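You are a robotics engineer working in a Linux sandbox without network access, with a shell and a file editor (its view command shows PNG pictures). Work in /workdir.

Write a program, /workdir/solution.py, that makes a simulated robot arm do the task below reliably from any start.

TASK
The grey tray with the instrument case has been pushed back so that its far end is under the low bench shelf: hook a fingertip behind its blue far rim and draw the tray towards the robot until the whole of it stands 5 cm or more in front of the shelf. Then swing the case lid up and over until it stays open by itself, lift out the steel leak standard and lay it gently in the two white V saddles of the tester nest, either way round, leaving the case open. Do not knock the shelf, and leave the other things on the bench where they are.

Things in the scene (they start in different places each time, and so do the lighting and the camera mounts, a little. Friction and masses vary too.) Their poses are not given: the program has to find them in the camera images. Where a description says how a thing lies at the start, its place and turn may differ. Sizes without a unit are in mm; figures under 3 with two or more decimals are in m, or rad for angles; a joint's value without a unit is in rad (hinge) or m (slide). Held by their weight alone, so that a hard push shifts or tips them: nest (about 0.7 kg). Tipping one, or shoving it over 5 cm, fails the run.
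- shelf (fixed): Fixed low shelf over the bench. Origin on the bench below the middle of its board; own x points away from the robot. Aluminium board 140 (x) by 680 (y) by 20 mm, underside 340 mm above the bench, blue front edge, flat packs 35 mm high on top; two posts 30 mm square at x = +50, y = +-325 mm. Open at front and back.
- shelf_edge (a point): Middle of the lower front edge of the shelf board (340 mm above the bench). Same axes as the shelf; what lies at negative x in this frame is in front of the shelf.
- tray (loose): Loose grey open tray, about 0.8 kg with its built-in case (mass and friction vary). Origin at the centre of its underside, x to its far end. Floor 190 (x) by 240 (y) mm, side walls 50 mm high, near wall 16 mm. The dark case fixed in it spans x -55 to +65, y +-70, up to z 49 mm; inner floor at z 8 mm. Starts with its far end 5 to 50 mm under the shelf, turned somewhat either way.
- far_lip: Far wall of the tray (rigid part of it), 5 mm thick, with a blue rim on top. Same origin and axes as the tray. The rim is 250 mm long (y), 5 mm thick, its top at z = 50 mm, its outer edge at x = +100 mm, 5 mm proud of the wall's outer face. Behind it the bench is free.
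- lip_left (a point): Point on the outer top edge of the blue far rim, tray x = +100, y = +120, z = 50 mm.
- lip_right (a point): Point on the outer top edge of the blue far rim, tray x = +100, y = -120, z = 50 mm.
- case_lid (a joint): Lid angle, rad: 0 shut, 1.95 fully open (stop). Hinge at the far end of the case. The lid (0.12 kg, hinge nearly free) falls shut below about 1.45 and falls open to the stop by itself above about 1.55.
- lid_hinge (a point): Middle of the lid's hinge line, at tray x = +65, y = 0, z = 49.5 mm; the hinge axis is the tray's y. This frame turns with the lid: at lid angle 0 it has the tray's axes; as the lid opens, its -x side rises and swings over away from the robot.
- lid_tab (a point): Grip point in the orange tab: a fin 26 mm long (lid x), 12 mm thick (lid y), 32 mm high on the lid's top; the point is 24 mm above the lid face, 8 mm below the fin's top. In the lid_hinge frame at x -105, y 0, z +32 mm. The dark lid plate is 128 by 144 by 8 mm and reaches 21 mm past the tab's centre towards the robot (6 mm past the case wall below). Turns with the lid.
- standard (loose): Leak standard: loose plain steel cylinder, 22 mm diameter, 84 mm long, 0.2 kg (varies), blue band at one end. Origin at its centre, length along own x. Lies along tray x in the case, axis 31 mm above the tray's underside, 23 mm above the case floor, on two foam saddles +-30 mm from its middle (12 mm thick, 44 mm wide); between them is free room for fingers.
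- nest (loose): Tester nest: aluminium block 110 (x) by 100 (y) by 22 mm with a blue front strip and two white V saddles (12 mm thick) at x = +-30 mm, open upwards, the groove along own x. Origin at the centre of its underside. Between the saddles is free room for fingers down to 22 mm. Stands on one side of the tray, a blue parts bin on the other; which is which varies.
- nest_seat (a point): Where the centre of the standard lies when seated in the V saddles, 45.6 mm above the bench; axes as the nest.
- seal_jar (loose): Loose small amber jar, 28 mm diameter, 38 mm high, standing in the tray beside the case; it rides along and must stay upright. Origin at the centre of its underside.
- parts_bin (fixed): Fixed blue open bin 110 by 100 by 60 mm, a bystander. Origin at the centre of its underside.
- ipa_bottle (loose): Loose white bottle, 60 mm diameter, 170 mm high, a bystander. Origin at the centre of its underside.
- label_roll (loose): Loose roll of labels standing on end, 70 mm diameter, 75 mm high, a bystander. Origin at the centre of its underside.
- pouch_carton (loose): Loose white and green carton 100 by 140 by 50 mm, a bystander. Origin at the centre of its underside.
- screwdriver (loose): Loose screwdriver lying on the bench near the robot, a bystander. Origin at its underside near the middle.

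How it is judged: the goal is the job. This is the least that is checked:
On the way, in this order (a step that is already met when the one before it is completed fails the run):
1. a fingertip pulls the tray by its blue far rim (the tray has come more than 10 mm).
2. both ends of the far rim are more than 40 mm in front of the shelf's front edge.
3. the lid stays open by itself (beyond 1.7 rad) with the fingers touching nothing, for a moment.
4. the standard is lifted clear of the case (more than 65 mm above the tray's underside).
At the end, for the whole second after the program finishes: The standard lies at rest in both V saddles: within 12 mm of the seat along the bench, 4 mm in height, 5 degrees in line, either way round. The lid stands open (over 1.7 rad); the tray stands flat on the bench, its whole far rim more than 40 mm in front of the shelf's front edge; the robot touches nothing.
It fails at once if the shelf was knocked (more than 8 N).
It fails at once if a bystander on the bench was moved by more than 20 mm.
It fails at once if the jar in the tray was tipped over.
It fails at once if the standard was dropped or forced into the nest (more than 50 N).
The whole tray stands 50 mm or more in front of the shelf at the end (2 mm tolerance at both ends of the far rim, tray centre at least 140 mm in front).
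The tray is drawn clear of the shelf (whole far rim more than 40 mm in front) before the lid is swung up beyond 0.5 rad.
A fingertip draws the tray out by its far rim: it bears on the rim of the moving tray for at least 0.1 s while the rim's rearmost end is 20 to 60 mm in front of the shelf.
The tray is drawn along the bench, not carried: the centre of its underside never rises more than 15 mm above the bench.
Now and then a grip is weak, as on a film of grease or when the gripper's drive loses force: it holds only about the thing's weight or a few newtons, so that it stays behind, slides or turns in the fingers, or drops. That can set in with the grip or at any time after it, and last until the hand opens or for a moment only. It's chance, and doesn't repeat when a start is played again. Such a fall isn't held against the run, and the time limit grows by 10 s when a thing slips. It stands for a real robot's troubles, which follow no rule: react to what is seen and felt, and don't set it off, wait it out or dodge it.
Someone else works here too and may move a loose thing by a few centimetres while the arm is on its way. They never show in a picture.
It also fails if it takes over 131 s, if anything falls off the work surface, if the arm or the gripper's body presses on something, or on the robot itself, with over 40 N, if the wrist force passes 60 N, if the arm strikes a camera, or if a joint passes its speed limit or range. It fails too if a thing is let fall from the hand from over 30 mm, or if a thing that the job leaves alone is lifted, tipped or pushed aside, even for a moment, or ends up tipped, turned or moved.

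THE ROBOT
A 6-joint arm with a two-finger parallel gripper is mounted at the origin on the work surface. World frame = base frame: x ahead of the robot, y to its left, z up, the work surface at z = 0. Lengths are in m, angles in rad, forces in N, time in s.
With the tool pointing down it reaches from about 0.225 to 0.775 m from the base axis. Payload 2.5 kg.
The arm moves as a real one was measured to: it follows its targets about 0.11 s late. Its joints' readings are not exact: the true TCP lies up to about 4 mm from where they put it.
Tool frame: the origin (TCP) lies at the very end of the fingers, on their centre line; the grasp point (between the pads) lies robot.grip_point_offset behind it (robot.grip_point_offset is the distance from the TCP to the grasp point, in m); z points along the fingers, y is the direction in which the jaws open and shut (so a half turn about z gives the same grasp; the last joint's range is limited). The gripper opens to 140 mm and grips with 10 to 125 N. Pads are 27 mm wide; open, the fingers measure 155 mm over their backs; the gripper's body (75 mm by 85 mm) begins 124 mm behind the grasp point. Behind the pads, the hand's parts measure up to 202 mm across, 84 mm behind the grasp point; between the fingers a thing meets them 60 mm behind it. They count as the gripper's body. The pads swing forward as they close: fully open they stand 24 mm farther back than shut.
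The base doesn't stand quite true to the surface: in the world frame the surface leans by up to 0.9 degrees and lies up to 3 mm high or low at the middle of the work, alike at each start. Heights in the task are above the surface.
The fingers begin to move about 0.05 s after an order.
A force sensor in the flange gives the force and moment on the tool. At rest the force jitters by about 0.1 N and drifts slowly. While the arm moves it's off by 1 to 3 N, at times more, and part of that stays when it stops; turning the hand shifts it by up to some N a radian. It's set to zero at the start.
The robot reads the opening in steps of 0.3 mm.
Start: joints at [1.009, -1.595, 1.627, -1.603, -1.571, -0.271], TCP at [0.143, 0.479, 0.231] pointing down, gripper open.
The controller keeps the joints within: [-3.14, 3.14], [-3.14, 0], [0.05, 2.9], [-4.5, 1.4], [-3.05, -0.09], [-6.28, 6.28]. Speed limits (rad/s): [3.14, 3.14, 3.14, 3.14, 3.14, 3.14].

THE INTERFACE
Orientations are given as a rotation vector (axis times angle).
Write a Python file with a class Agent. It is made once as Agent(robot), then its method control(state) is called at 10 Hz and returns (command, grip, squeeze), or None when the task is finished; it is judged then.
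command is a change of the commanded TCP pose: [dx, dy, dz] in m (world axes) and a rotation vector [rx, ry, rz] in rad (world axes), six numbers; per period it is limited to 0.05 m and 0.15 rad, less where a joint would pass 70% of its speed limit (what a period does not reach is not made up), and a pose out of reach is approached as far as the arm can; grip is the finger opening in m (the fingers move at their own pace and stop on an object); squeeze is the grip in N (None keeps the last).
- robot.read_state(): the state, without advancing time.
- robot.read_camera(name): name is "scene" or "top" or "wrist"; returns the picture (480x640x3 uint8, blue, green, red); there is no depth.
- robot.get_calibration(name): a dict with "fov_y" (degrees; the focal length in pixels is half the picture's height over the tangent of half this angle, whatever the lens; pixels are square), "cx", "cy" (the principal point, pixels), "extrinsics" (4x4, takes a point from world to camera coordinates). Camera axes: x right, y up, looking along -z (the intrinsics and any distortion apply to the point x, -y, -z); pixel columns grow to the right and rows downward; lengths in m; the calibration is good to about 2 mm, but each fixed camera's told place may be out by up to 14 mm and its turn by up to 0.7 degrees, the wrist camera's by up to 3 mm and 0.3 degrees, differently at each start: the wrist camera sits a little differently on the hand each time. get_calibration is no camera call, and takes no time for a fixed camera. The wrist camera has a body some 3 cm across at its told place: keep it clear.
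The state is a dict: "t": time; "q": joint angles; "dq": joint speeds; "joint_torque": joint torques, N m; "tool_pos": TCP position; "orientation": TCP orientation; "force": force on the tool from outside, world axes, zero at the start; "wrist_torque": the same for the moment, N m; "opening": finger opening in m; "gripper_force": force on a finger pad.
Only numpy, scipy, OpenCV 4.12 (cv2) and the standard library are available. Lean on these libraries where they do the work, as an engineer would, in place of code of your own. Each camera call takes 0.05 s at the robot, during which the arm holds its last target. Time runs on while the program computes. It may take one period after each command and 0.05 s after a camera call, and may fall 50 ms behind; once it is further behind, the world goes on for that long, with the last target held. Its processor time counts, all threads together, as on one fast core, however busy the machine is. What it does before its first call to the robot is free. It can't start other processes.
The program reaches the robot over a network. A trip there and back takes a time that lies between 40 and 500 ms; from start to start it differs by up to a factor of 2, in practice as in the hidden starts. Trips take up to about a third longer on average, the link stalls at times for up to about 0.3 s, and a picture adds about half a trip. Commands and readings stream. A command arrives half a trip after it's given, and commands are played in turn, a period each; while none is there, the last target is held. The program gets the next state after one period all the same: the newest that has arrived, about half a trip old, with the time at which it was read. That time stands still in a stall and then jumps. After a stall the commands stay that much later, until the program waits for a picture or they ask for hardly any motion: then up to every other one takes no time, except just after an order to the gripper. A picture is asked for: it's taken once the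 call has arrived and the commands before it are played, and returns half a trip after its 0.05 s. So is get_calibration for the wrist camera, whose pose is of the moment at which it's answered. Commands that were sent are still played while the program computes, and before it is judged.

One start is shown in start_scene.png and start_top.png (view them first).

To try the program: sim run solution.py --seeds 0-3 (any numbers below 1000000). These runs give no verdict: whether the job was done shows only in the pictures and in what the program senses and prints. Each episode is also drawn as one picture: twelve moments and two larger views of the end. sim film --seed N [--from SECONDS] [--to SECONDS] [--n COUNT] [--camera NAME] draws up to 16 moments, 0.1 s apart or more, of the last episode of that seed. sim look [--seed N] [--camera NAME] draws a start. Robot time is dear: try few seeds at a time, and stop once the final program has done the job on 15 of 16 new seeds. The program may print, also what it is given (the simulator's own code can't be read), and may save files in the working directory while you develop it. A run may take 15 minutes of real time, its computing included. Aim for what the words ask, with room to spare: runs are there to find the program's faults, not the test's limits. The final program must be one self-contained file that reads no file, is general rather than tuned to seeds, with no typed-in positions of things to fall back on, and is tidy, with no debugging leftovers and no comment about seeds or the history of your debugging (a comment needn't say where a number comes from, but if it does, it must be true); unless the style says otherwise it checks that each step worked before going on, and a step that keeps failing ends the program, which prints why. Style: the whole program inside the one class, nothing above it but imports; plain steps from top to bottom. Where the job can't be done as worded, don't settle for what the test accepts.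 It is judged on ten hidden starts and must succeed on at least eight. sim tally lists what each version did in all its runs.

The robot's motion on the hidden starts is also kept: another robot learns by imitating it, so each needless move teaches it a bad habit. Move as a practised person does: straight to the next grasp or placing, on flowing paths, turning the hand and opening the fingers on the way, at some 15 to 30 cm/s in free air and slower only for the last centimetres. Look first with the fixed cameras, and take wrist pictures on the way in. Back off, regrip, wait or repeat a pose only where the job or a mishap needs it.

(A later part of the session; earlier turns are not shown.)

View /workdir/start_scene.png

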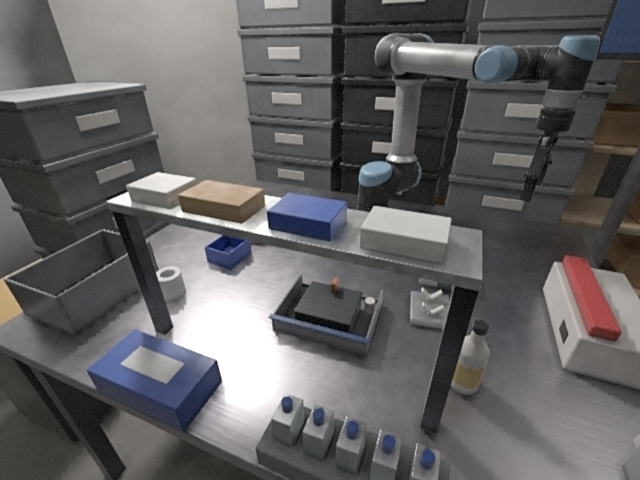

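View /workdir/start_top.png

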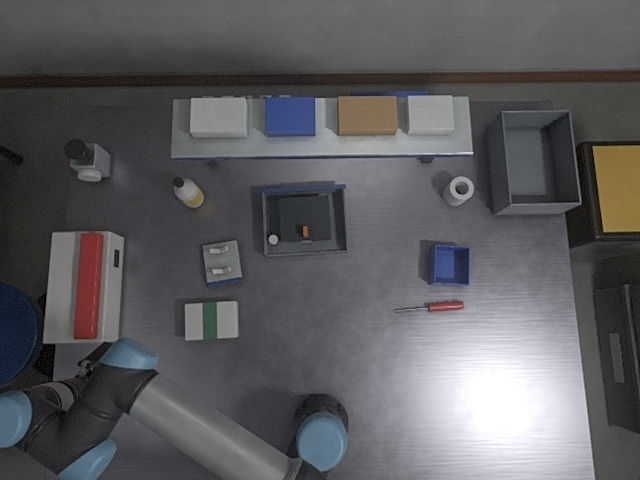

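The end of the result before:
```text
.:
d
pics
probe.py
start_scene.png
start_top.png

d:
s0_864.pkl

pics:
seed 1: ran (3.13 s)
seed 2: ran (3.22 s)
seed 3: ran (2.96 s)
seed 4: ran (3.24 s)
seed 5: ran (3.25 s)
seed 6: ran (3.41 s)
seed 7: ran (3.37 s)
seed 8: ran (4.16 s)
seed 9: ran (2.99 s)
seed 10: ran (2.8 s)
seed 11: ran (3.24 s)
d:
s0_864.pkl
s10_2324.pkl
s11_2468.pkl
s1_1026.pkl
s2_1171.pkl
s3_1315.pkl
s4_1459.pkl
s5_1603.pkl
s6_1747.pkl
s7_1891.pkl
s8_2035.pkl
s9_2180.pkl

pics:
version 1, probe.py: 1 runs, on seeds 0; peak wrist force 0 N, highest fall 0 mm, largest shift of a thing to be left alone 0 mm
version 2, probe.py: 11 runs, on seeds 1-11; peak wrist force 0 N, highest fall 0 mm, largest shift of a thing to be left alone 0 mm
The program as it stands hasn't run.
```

```bash
cd /workdir; for f in d/s*_*.pkl; do mv $f ${f%_*}.pkl; done; cat > m.py <<'E'
import pickle,cv2,numpy as np
from scipy.spatial.transform import Rotation as R
np.set_printoptions(precision=4,suppress=True)
D=[pickle.load(open(f'd/s{i}.pkl','rb')) for i in range(12)]
for n in ['top','scene','wrist']:
    cv2.imwrite(f'pics/all_{n}.png',np.vstack([np.hstack([D[r*3+c][n][0] for c in range(3)]) for r in range(4)]))
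    for d in D[:5]:
        c=d[n][1];T=np.linalg.inv(c['extrinsics'])
        if n=='wrist':
            H=np.eye(4);H[:3,:3]=R.from_rotvec(d['st']['orientation']).as_matrix();H[:3,3]=d['st']['tool_pos'];T=np.linalg.inv(H)@T
        print(n,c['fov_y'],c['cx'],c['cy'],T[:3,3],-T[:3,2],T[:3,0],list(c))
print(H)
E
python3 m.py
```

View /workdir/pics/all_top.png

View /workdir/pics/all_scene.png

View /workdir/pics/all_wrist.png

```text
top 55.394560803285906 319.78072745901267 238.80357678861867 [ 0.3018 -0.0305  1.3323] [ 0.1714  0.0098 -0.9852] [-0.013  -0.9998 -0.0122] ['fov_y', 'cx', 'cy', 'extrinsics']
top 55.394560803285906 319.78072745901267 238.80357678861867 [ 0.2736 -0.0175  1.3479] [ 0.1794  0.0179 -0.9836] [-0.02   -0.9996 -0.0219] ['fov_y', 'cx', 'cy', 'extrinsics']
top 55.394560803285906 319.78072745901267 238.80357678861867 [ 0.2919 -0.005   1.3639] [ 0.1783 -0.0101 -0.9839] [ 0.0107 -0.9999  0.0122] ['fov_y', 'cx', 'cy', 'extrinsics']
top 55.394560803285906 319.78072745901267 238.80357678861867 [ 0.3051 -0.0205  1.3606] [ 0.1456  0.019  -0.9892] [ 0.0234 -0.9996 -0.0157] ['fov_y', 'cx', 'cy', 'extrinsics']
top 55.394560803285906 319.78072745901267 238.80357678861867 [ 0.2778 -0.0309  1.3453] [ 0.1825  0.0312 -0.9827] [ 0.0077 -0.9995 -0.0303] ['fov_y', 'cx', 'cy', 'extrinsics']
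scene 71.41632285033577 320.47575368780906 239.93306852278147 [1.1647 0.2478 0.6336] [-0.8089 -0.2976 -0.5071] [-0.3602  0.9325  0.0275] ['fov_y', 'cx', 'cy', 'extrinsics']
scene 71.41632285033577 320.47575368780906 239.93306852278147 [1.1712 0.227  0.5888] [-0.8306 -0.2745 -0.4845] [-0.326   0.9451  0.0234] ['fov_y', 'cx', 'cy', 'extrinsics']
scene 71.41632285033577 320.47575368780906 239.93306852278147 [1.1807 0.2621 0.6107] [-0.8063 -0.322  -0.4962] [-0.3697  0.9291 -0.0021] ['fov_y', 'cx', 'cy', 'extrinsics']
scene 71.41632285033577 320.47575368780906 239.93306852278147 [1.1832 0.247  0.6132] [-0.8088 -0.3078 -0.5011] [-0.3579  0.9338  0.004 ] ['fov_y', 'cx', 'cy', 'extrinsics']
scene 71.41632285033577 320.47575368780906 239.93306852278147 [1.179  0.2695 0.6205] [-0.8287 -0.3015 -0.4716] [-0.3447  0.9387  0.0056] ['fov_y', 'cx', 'cy', 'extrinsics']
wrist 48.067627645087505 300.04302939627013 237.1012854797054 [ 0.0848 -0.0062 -0.2234] [-0.2517 -0.0004  0.9678] [-0.0003  1.      0.0003] ['fov_y', 'cx', 'cy', 'extrinsics']
wrist 48.067627645087505 300.04302939627013 237.1012854797054 [ 0.0848 -0.0062 -0.2234] [-0.2517 -0.0004  0.9678] [-0.0003  1.      0.0003] ['fov_y', 'cx', 'cy', 'extrinsics']
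wrist 48.067627645087505 300.04302939627013 237.1012854797054 [ 0.0848 -0.0062 -0.2234] [-0.2517 -0.0004  0.9678] [-0.0003  1.      0.0003] ['fov_y', 'cx', 'cy', 'extrinsics']
wrist 48.067627645087505 300.04302939627013 237.1012854797054 [ 0.0848 -0.0062 -0.2234] [-0.2517 -0.0004  0.9678] [-0.0003  1.      0.0003] ['fov_y', 'cx', 'cy', 'extrinsics']
wrist 48.067627645087505 300.04302939627013 237.1012854797054 [ 0.0848 -0.0062 -0.2234] [-0.2517 -0.0004  0.9678] [-0.0003  1.      0.0003] ['fov_y', 'cx', 'cy', 'extrinsics']
[[ 0.2867  0.958   0.      0.1434]
 [ 0.958  -0.2867  0.      0.479 ]
 [ 0.      0.     -1.      0.2312]
 [ 0.      0.      0.      1.    ]]
```

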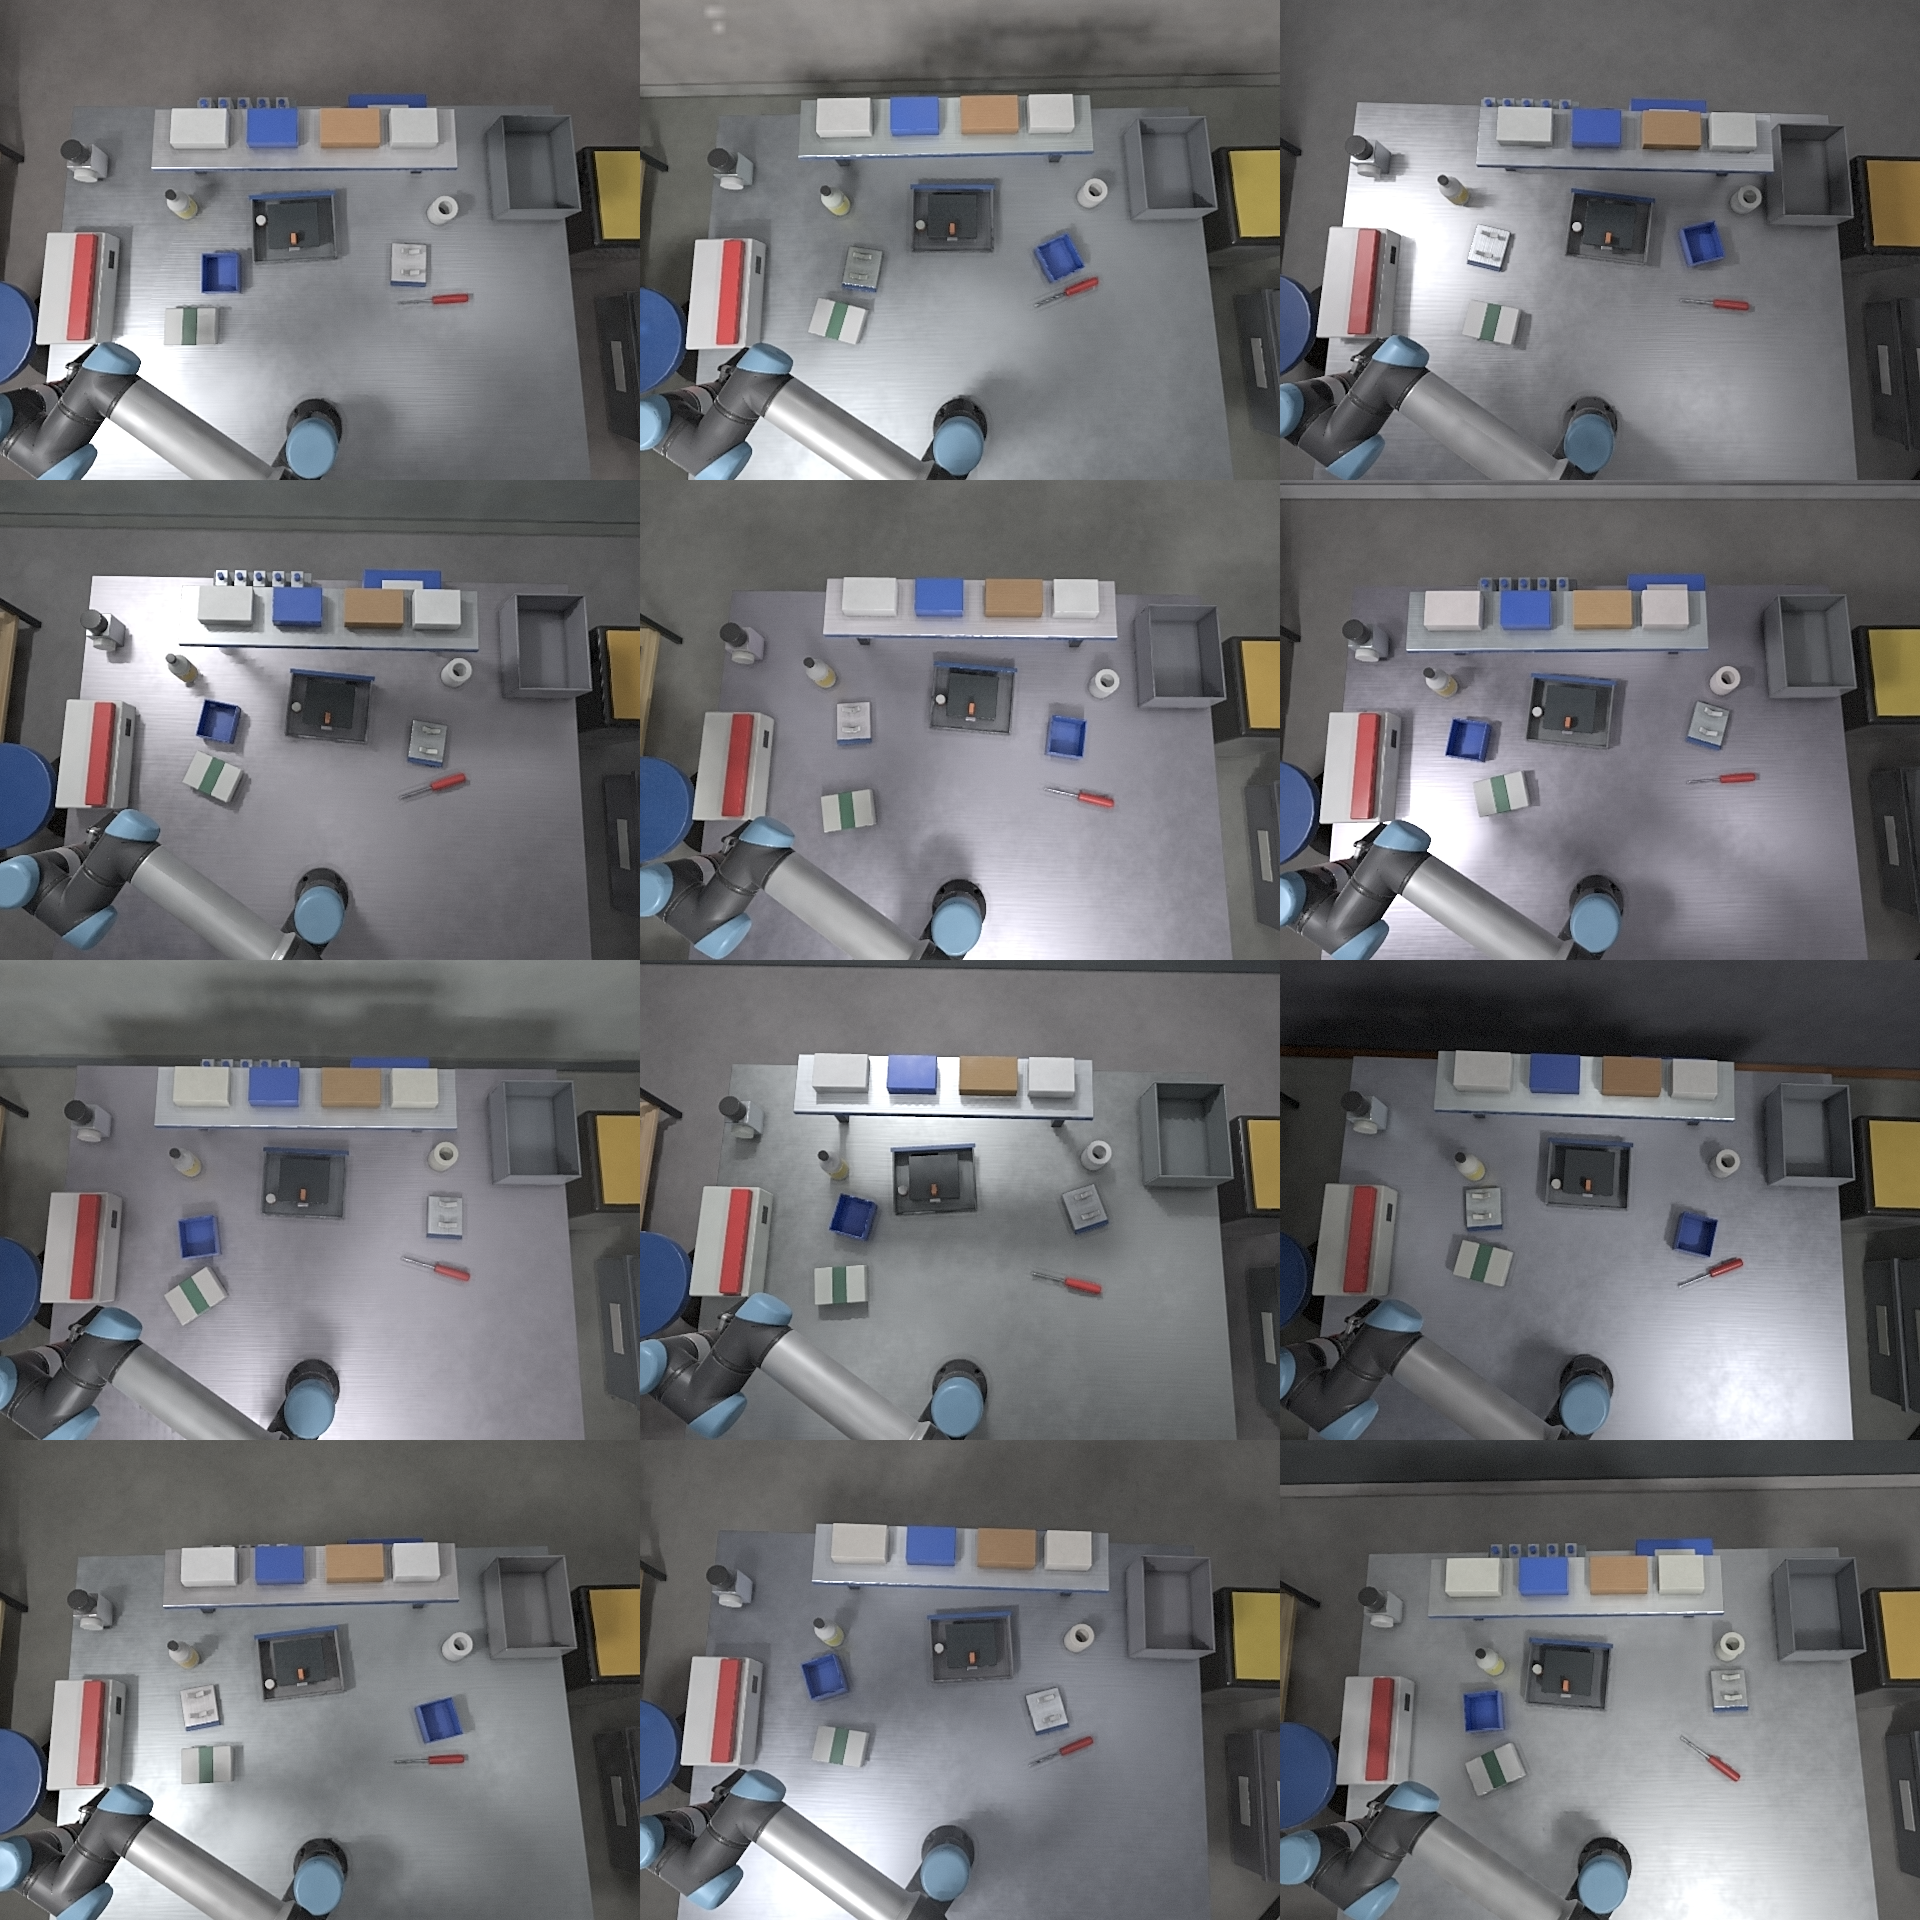

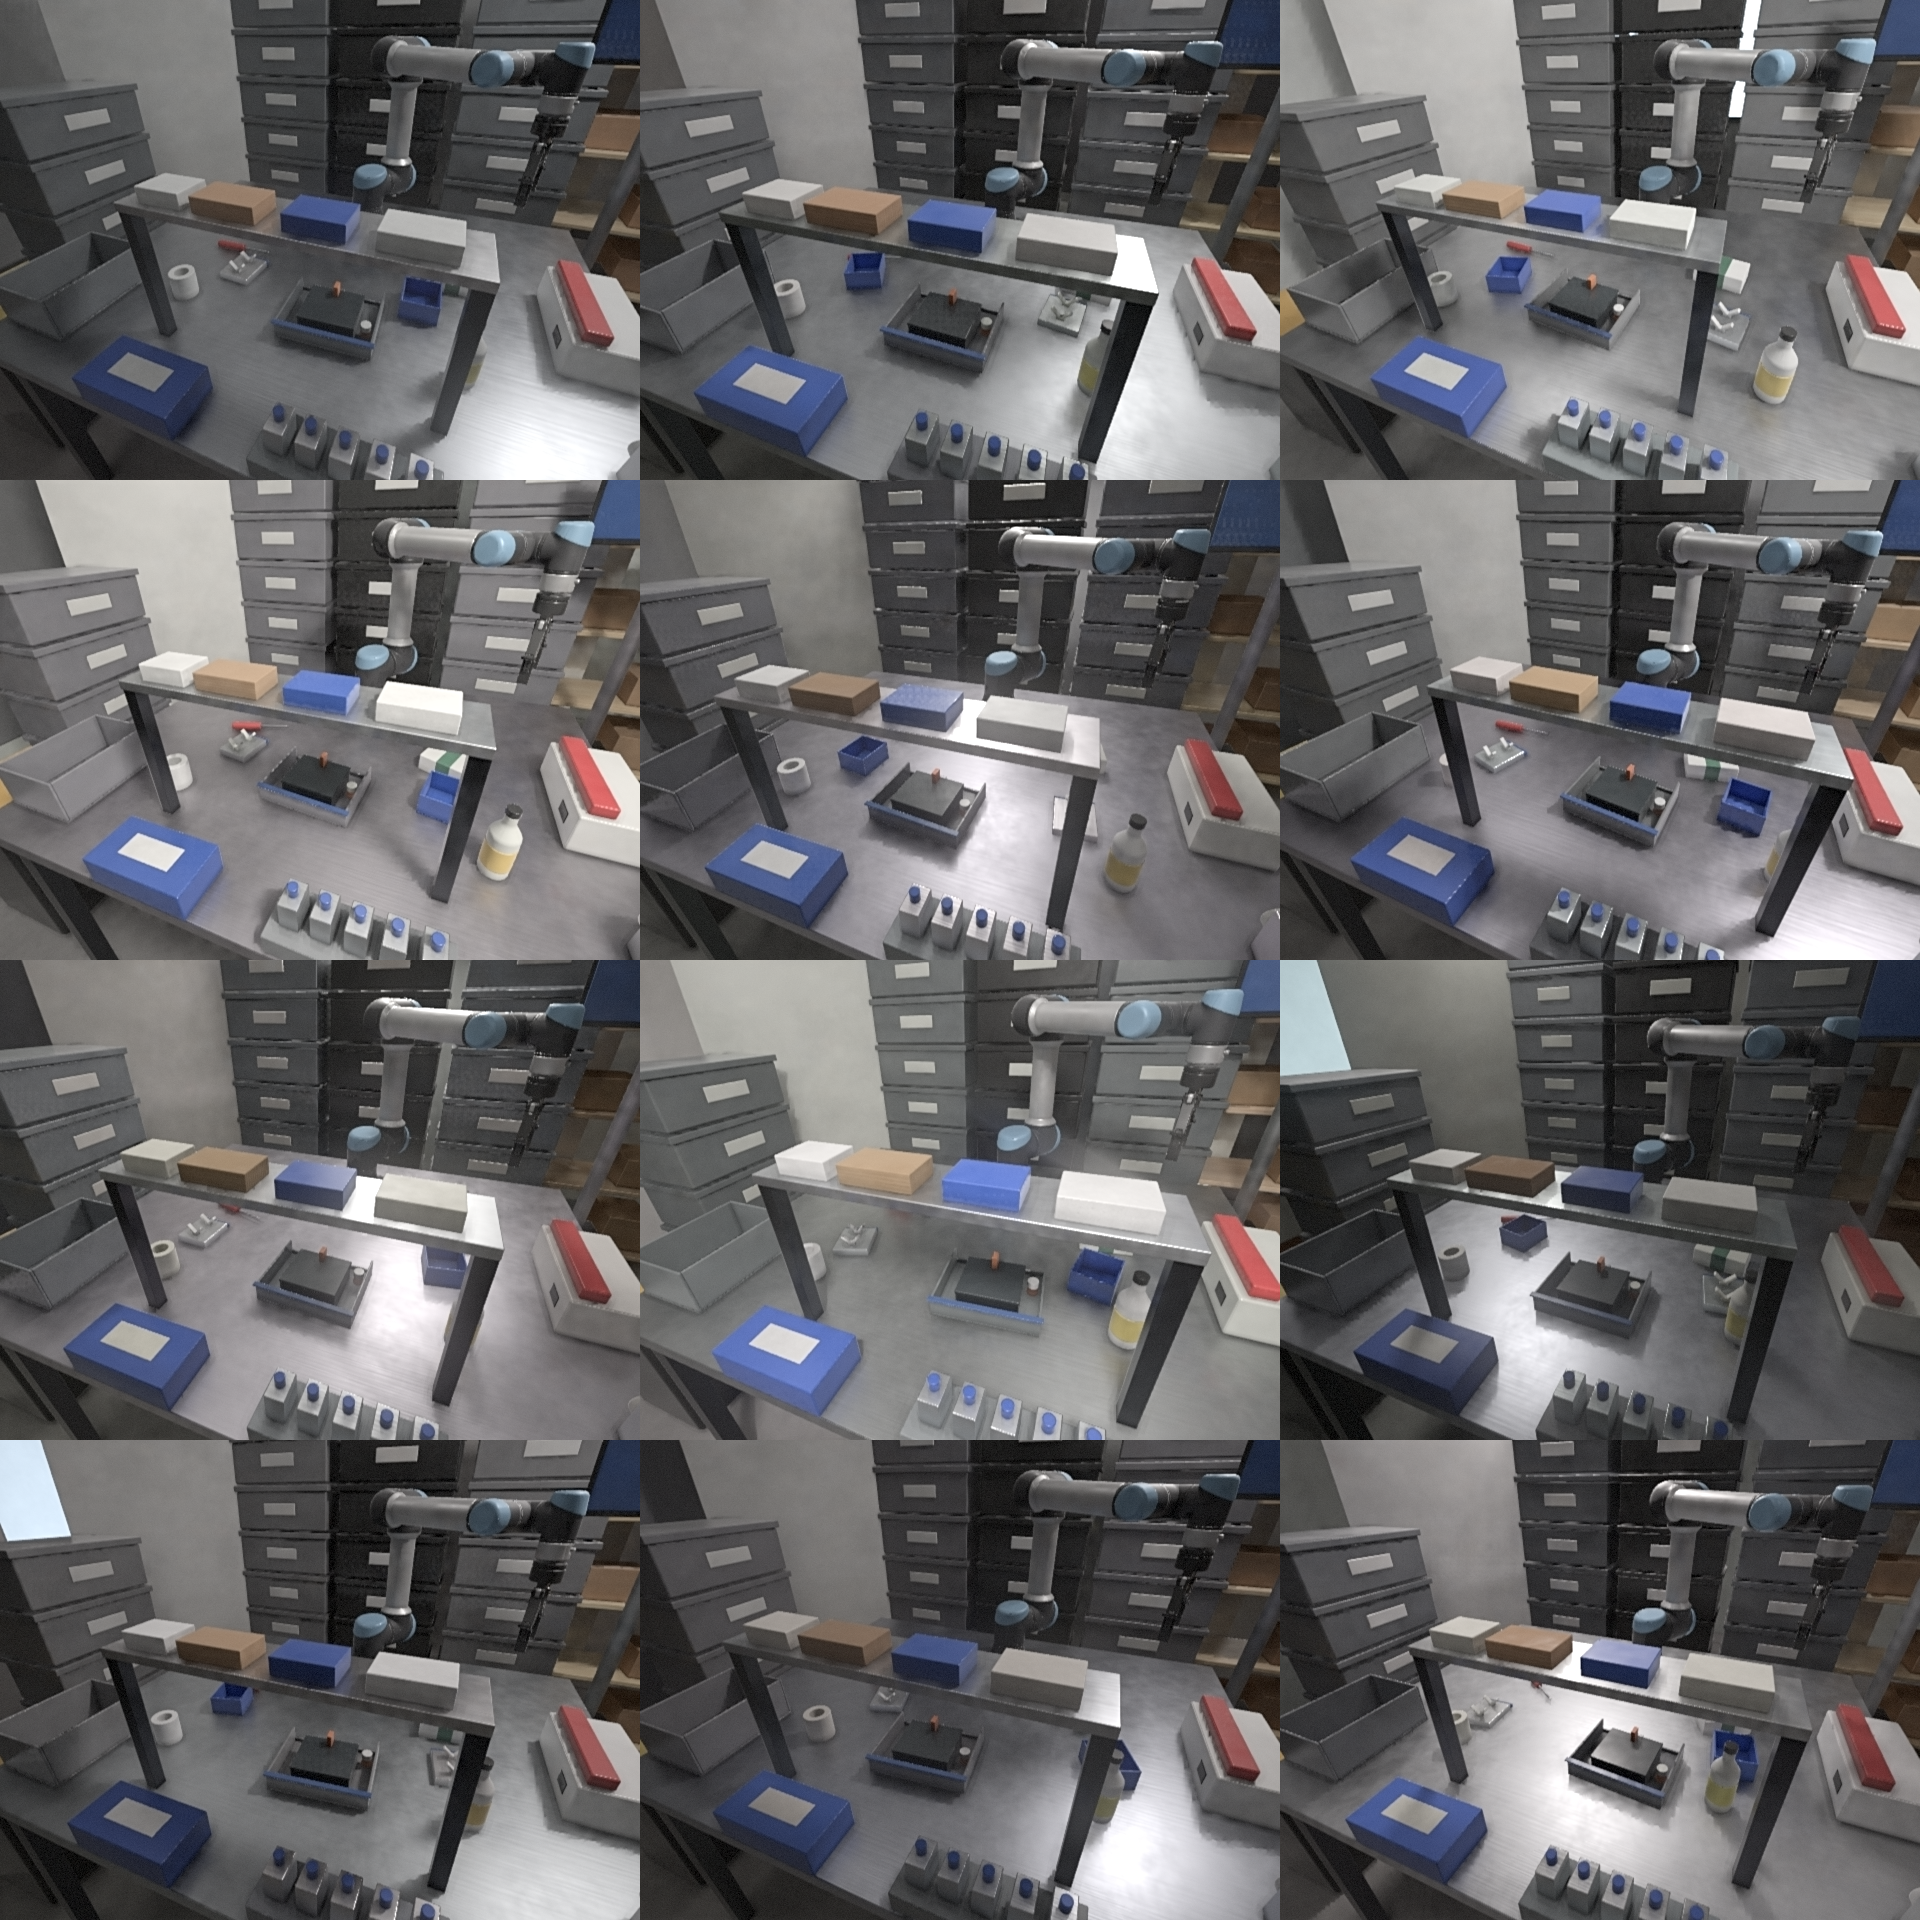

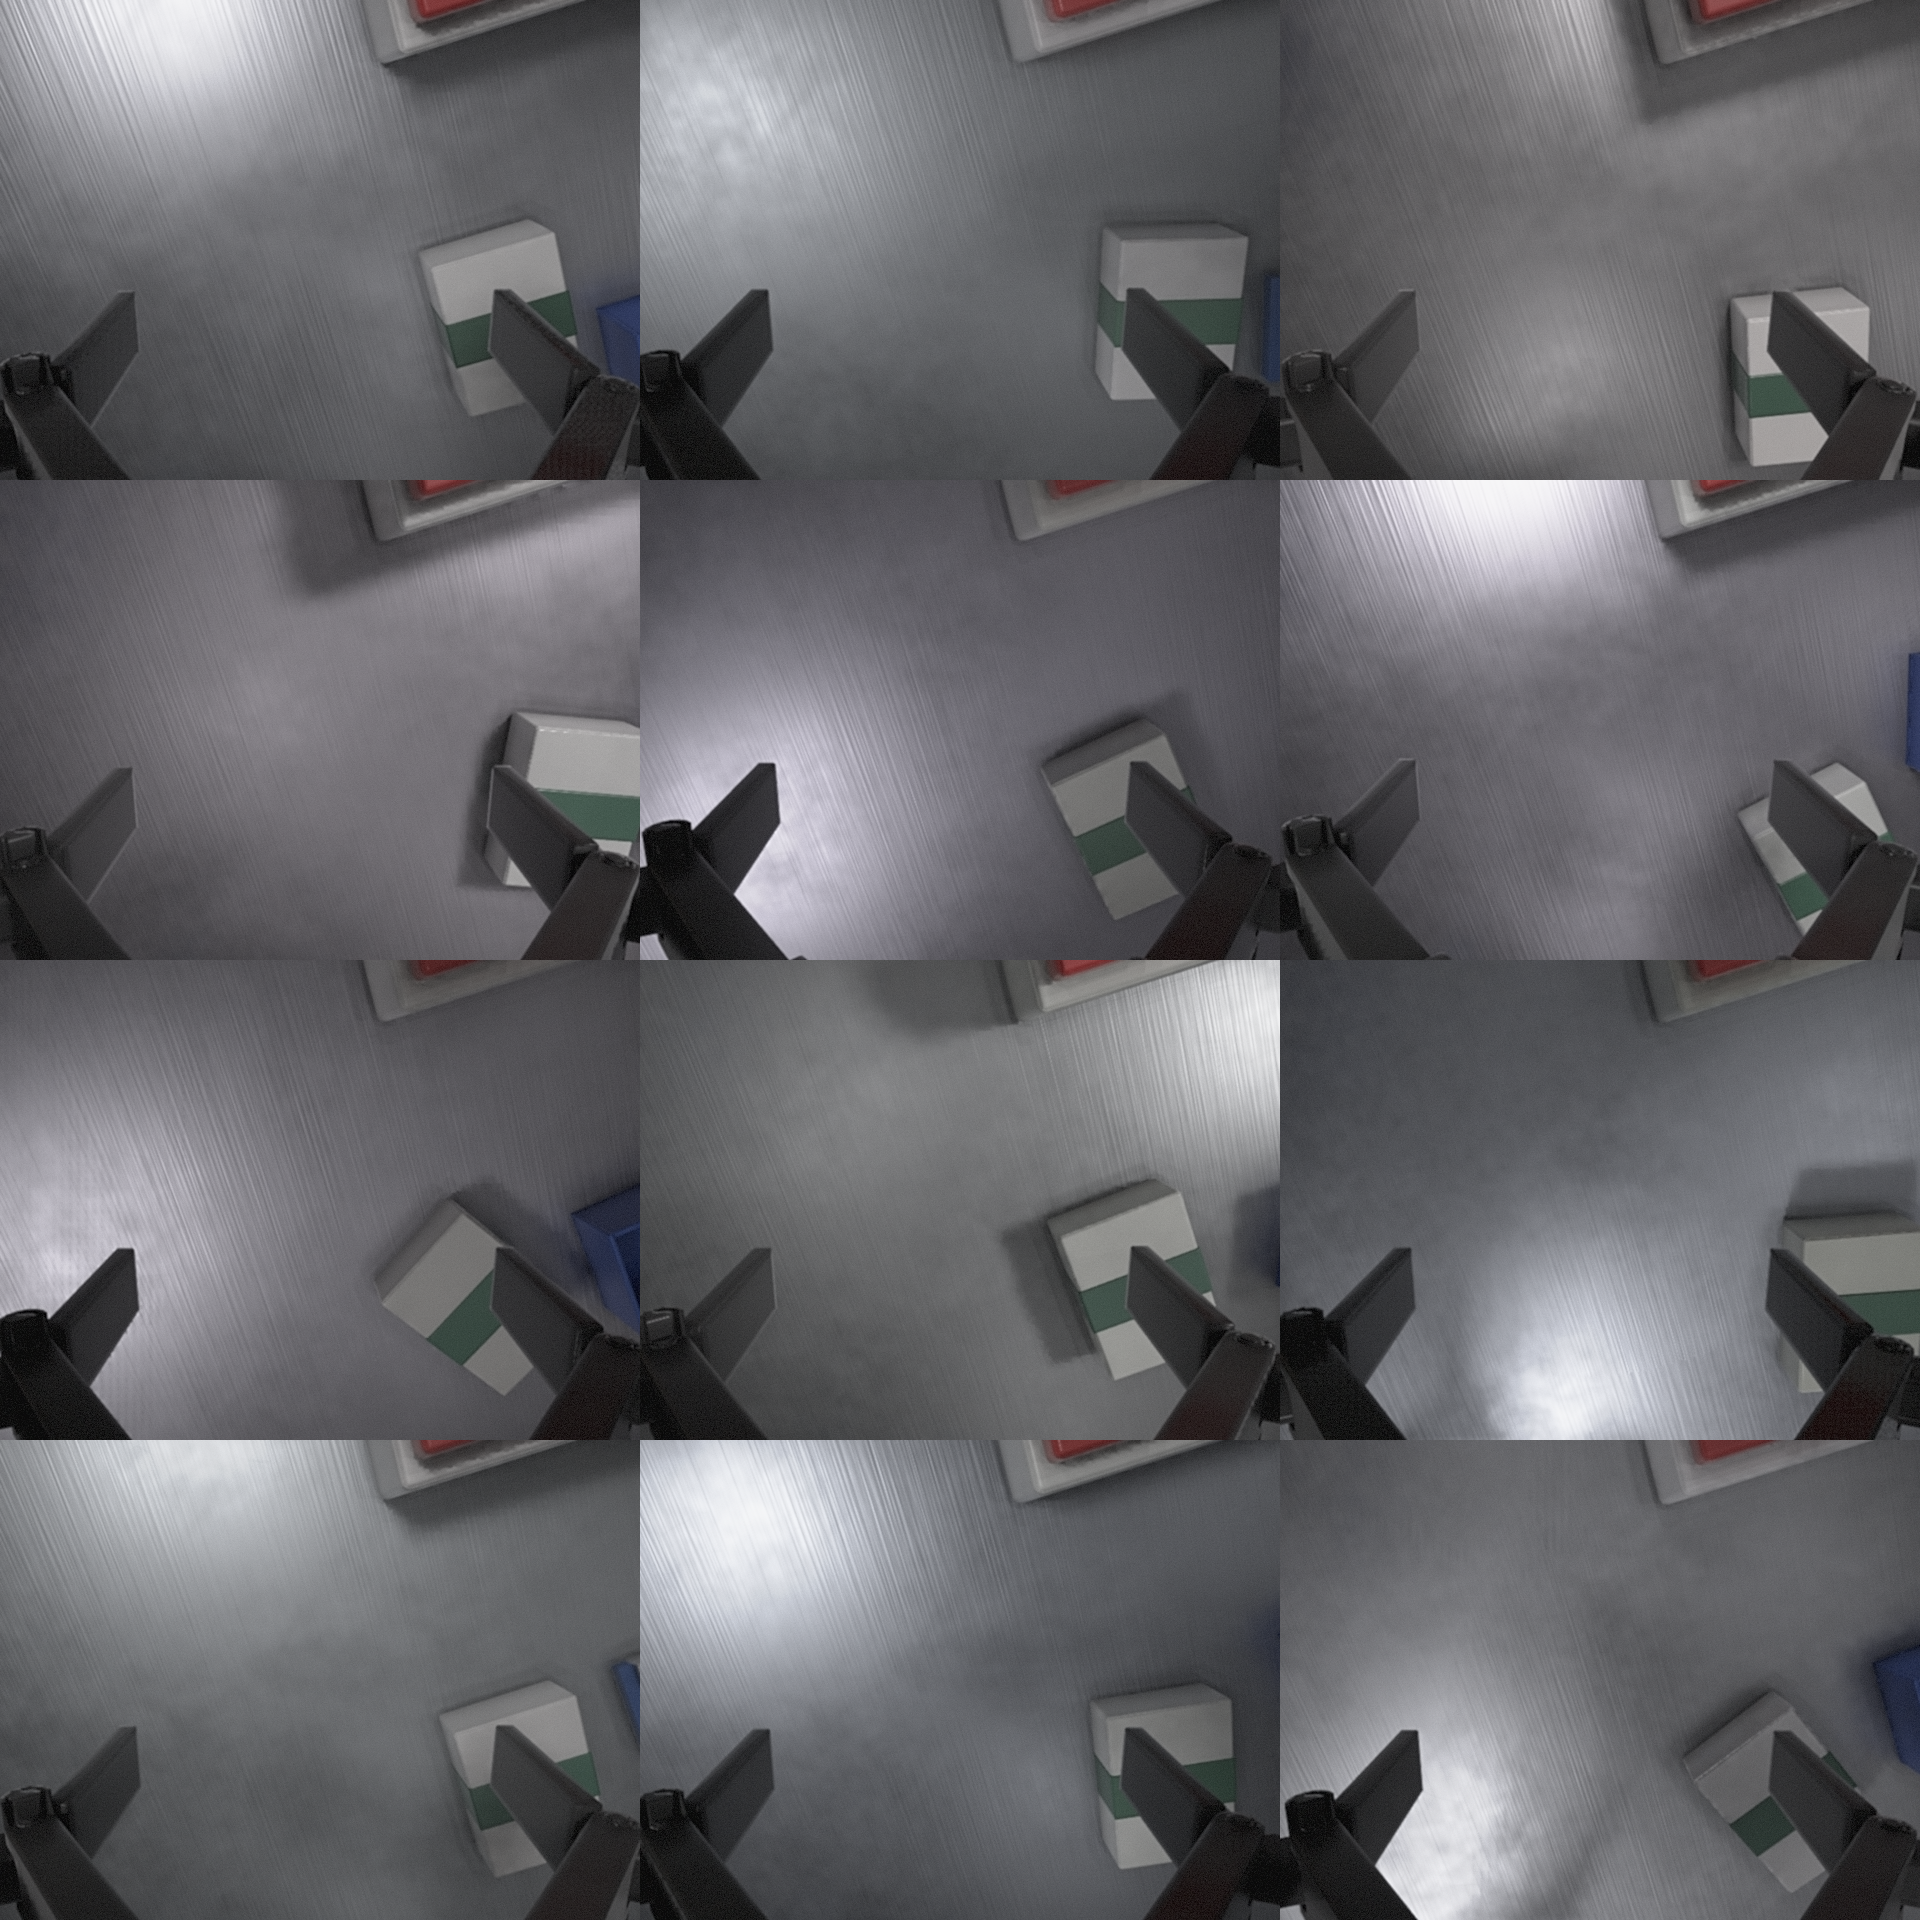

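```bash
cd /workdir; cat > m2.py <<'E'
import pickle,cv2,numpy as np
D=[pickle.load(open(f'd/s{i}.pkl','rb')) for i in range(12)]
rows=[]
for i in [1,2,3,7,8]:
    im=D[i]['top'][0][130:310,140:500]
    f=cv2.GaussianBlur(im.astype(np.float32),(0,0),0.6)
    b=(f[...,0]-f[...,2])/(f[...,0]+f[...,2]+20)
    v=cv2.applyColorMap(np.clip(b*500,0,255).astype(np.uint8),cv2.COLORMAP_JET)
    rows.append(cv2.resize(np.hstack([im,v]),None,fx=2.5,fy=2.5,interpolation=cv2.INTER_CUBIC))
cv2.imwrite('pics/z.png',np.vstack(rows))
E
python3 m2.py
```

View /workdir/pics/z.png

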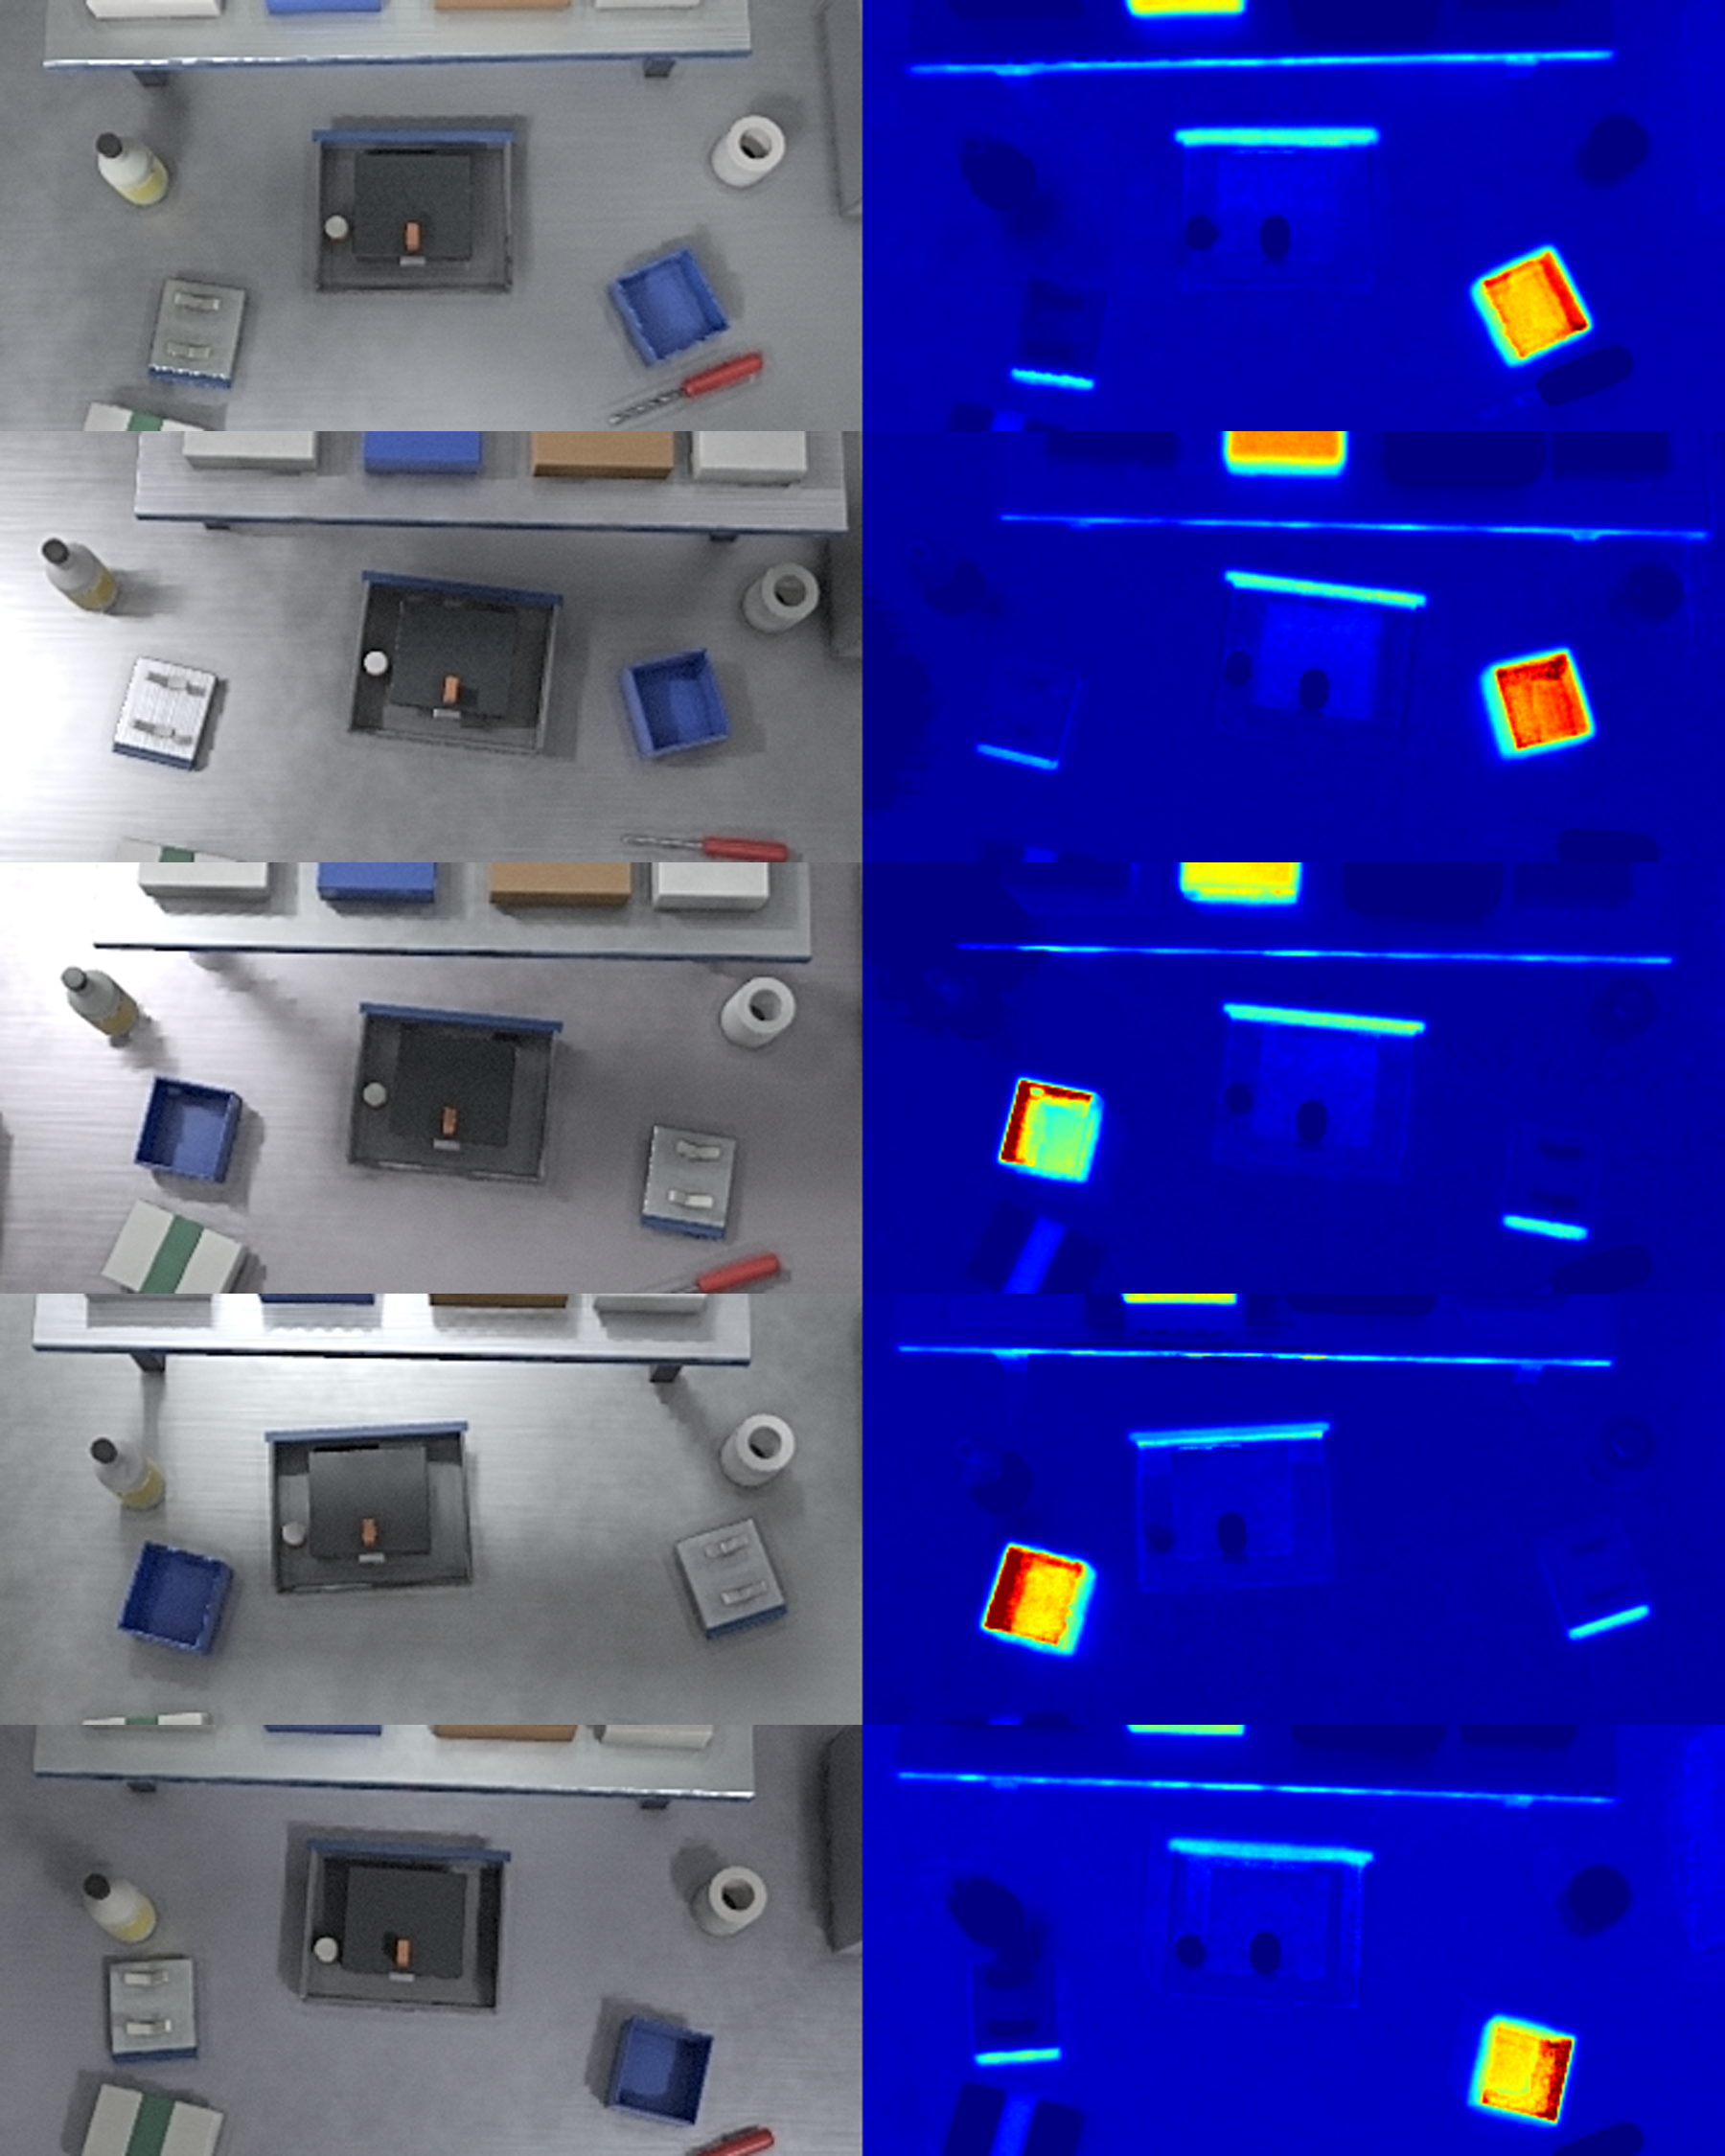

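```bash
cd /workdir; cat > m3.py <<'E'
import pickle,cv2,numpy as np
np.set_printoptions(precision=3,suppress=True)
D=[pickle.load(open(f'd/s{i}.pkl','rb')) for i in range(12)]
def back(c,px,z):
    T=np.linalg.inv(c['extrinsics']);f=240/np.tan(np.radians(c['fov_y'])/2)
    d=np.c_[(px[:,0]-c['cx'])/f,-(px[:,1]-c['cy'])/f,-np.ones(len(px))]@T[:3,:3].T
    return T[:3,3]+d*((z-T[2,3])/d[:,2:])
for i,d in enumerate(D):
    im,c=d['top']
    f=cv2.GaussianBlur(im.astype(np.float32),(0,0),0.7)
    b=(f[...,0]-f[...,2])/(f[...,0]+f[...,2]+20)
    b-=np.median(b)
    print('seed',i)
    n,lab,st,_=cv2.connectedComponentsWithStats((b>0.055).astype(np.uint8))
    for k in range(1,n):
        if st[k,4]<40: continue
        px=np.argwhere(lab==k)[:,::-1]
        z=0.35 if st[k,2]>200 else 0.045
        P=back(c,px,z)[:,:2];m=P.mean(0);w,v=np.linalg.eigh(np.cov(P.T))
        if not(0.25<m[0]<0.8 and abs(m[1])<.6): continue
        print('  ',m,np.sqrt(12*w),round(np.degrees(np.arctan(v[1,0]/v[0,0])),1),b[lab==k].mean().round(2))
    n,lab,st,ce=cv2.connectedComponentsWithStats((b<-0.2).astype(np.uint8))
    print('   orange',[(back(c,ce[k:k+1],0.085)[0,:2],st[k,4]) for k in range(1,n) if 20<st[k,4]<150])
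E
python3 m3.py
```

```text
seed 0
   [0.631 0.016] [0.008 0.652] -0.7 0.09
   [0.656 0.062] [0.028 0.252] 2.3 0.16
   [0.434 0.263] [0.119 0.121] -56.0 0.28
   [ 0.394 -0.262] [0.016 0.097] -3.7 0.13
   orange [(array([0.522, 0.054]), np.int32(59))]
seed 1
   [0.65  0.017] [0.012 0.671] -0.3 0.1
   [0.668 0.021] [0.03  0.244] -1.2 0.14
   [ 0.45  -0.275] [0.119 0.122] 53.7 0.28
   [0.375 0.297] [0.017 0.098] -8.5 0.12
   orange [(array([0.599, 0.342]), np.int32(25)), (array([0.535, 0.028]), np.int32(45))]
seed 2
   [0.748 0.24 ] [0.011 0.192] -0.8 0.08
   [ 0.64  -0.163] [0.009 0.502] -0.7 0.09
   [ 0.662 -0.057] [0.025 0.251] -6.5 0.15
   [ 0.521 -0.315] [0.123 0.128] 39.0 0.3
   [0.448 0.313] [0.013 0.098] -12.4 0.1
   orange [(array([0.644, 0.378]), np.int32(32)), (array([ 0.528, -0.042]), np.int32(42))]
seed 3
   [ 0.619 -0.069] [0.007 0.629] -0.1 0.09
   [ 0.629 -0.03 ] [0.026 0.245] -4.6 0.16
   [0.484 0.3  ] [0.114 0.118] -60.9 0.26
   [ 0.38  -0.298] [0.02 0.1 ] -8.2 0.14
   [0.323 0.313] [0.019 0.081] 68.6 0.06
   orange [(array([ 0.853, -0.112]), np.int32(49)), (array([ 0.844, -0.203]), np.int32(24)), (array([ 0.832, -0.134]), np.int32(29)), (array([ 0.814, -0.203]), np.int32(78)), (array([ 0.805, -0.146]), np.int32(41)), (array([0.61 , 0.381]), np.int32(22)), (array([0.531, 0.921]), np.int32(47)), (array([ 0.497, -0.016]), np.int32(25))]
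seed 4
   [ 0.651 -0.024] [0.01  0.666] -1.0 0.09
   [ 0.674 -0.031] [0.031 0.235] -5.0 0.14
   [ 0.467 -0.293] [0.111 0.125] 77.2 0.26
   [0.452 0.316] [0.019 0.099] 3.6 0.13
   orange [(array([0.625, 0.391]), np.int32(50)), (array([0.555, 0.931]), np.int32(33)), (array([ 0.541, -0.022]), np.int32(51))]
seed 5
   [0.615 0.073] [0.009 0.646] -0.7 0.1
   [0.628 0.057] [0.027 0.249] -6.8 0.15
   [0.459 0.356] [0.116 0.123] -13.6 0.3
   [ 0.433 -0.308] [0.021 0.102] -17.9 0.15
   orange [(array([0.496, 0.071]), np.int32(53))]
seed 6
   [0.633 0.133] [0.006 0.453] 0.1 0.07
   [ 0.733 -0.232] [0.007 0.159] -0.2 0.07
   [0.661 0.023] [0.025 0.238] -2.0 0.11
   [0.407 0.323] [0.116 0.125] -62.7 0.25
   [ 0.418 -0.373] [0.013 0.094] -2.3 0.1
   orange [(array([ 0.836, -0.072]), np.int32(33))]
seed 7
   [0.655 0.03 ] [0.009 0.71 ] 0.0 0.11
   [0.67  0.097] [0.025 0.238] 4.9 0.12
   [0.46  0.314] [0.119 0.124] -36.8 0.3
   [ 0.452 -0.362] [0.018 0.098] 19.8 0.13
   [0.289 0.34 ] [0.015 0.043] -81.8 0.06
   orange [(array([0.537, 0.082]), np.int32(25))]
seed 8
   [0.659 0.032] [0.008 0.667] -0.6 0.09
   [ 0.684 -0.001] [0.024 0.246] -2.2 0.11
   [ 0.421 -0.309] [0.114 0.12 ] 69.3 0.27
   [0.424 0.292] [0.017 0.099] 5.4 0.14
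   orange [(array([ 0.941, -0.082]), np.int32(30)), (array([0.574, 0.312]), np.int32(36)), (array([0.548, 0.002]), np.int32(65))]
seed 9
   [0.657 0.002] [0.011 0.672] -0.5 0.09
   [0.682 0.061] [0.025 0.254] 5.3 0.15
   [ 0.408 -0.342] [0.117 0.124] 19.0 0.26
   [0.412 0.331] [0.016 0.099] 9.2 0.11
   orange [(array([0.548, 0.046]), np.int32(48))]
seed 10
   [ 0.661 -0.037] [0.011 0.664] -0.6 0.1
   [ 0.683 -0.04 ] [0.028 0.247] 4.3 0.14
   [0.488 0.377] [0.118 0.132] -46.7 0.24
   [ 0.353 -0.281] [0.016 0.097] 16.0 0.12
   orange [(array([ 0.548, -0.05 ]), np.int32(48))]
seed 11
   [0.603 0.085] [0.009 0.648] -0.0 0.09
   [0.614 0.096] [0.03  0.241] -5.4 0.14
   [0.415 0.345] [0.12 0.13] -45.0 0.31
   [ 0.416 -0.366] [0.018 0.099] 2.2 0.13
   orange [(array([0.484, 0.105]), np.int32(53))]
```

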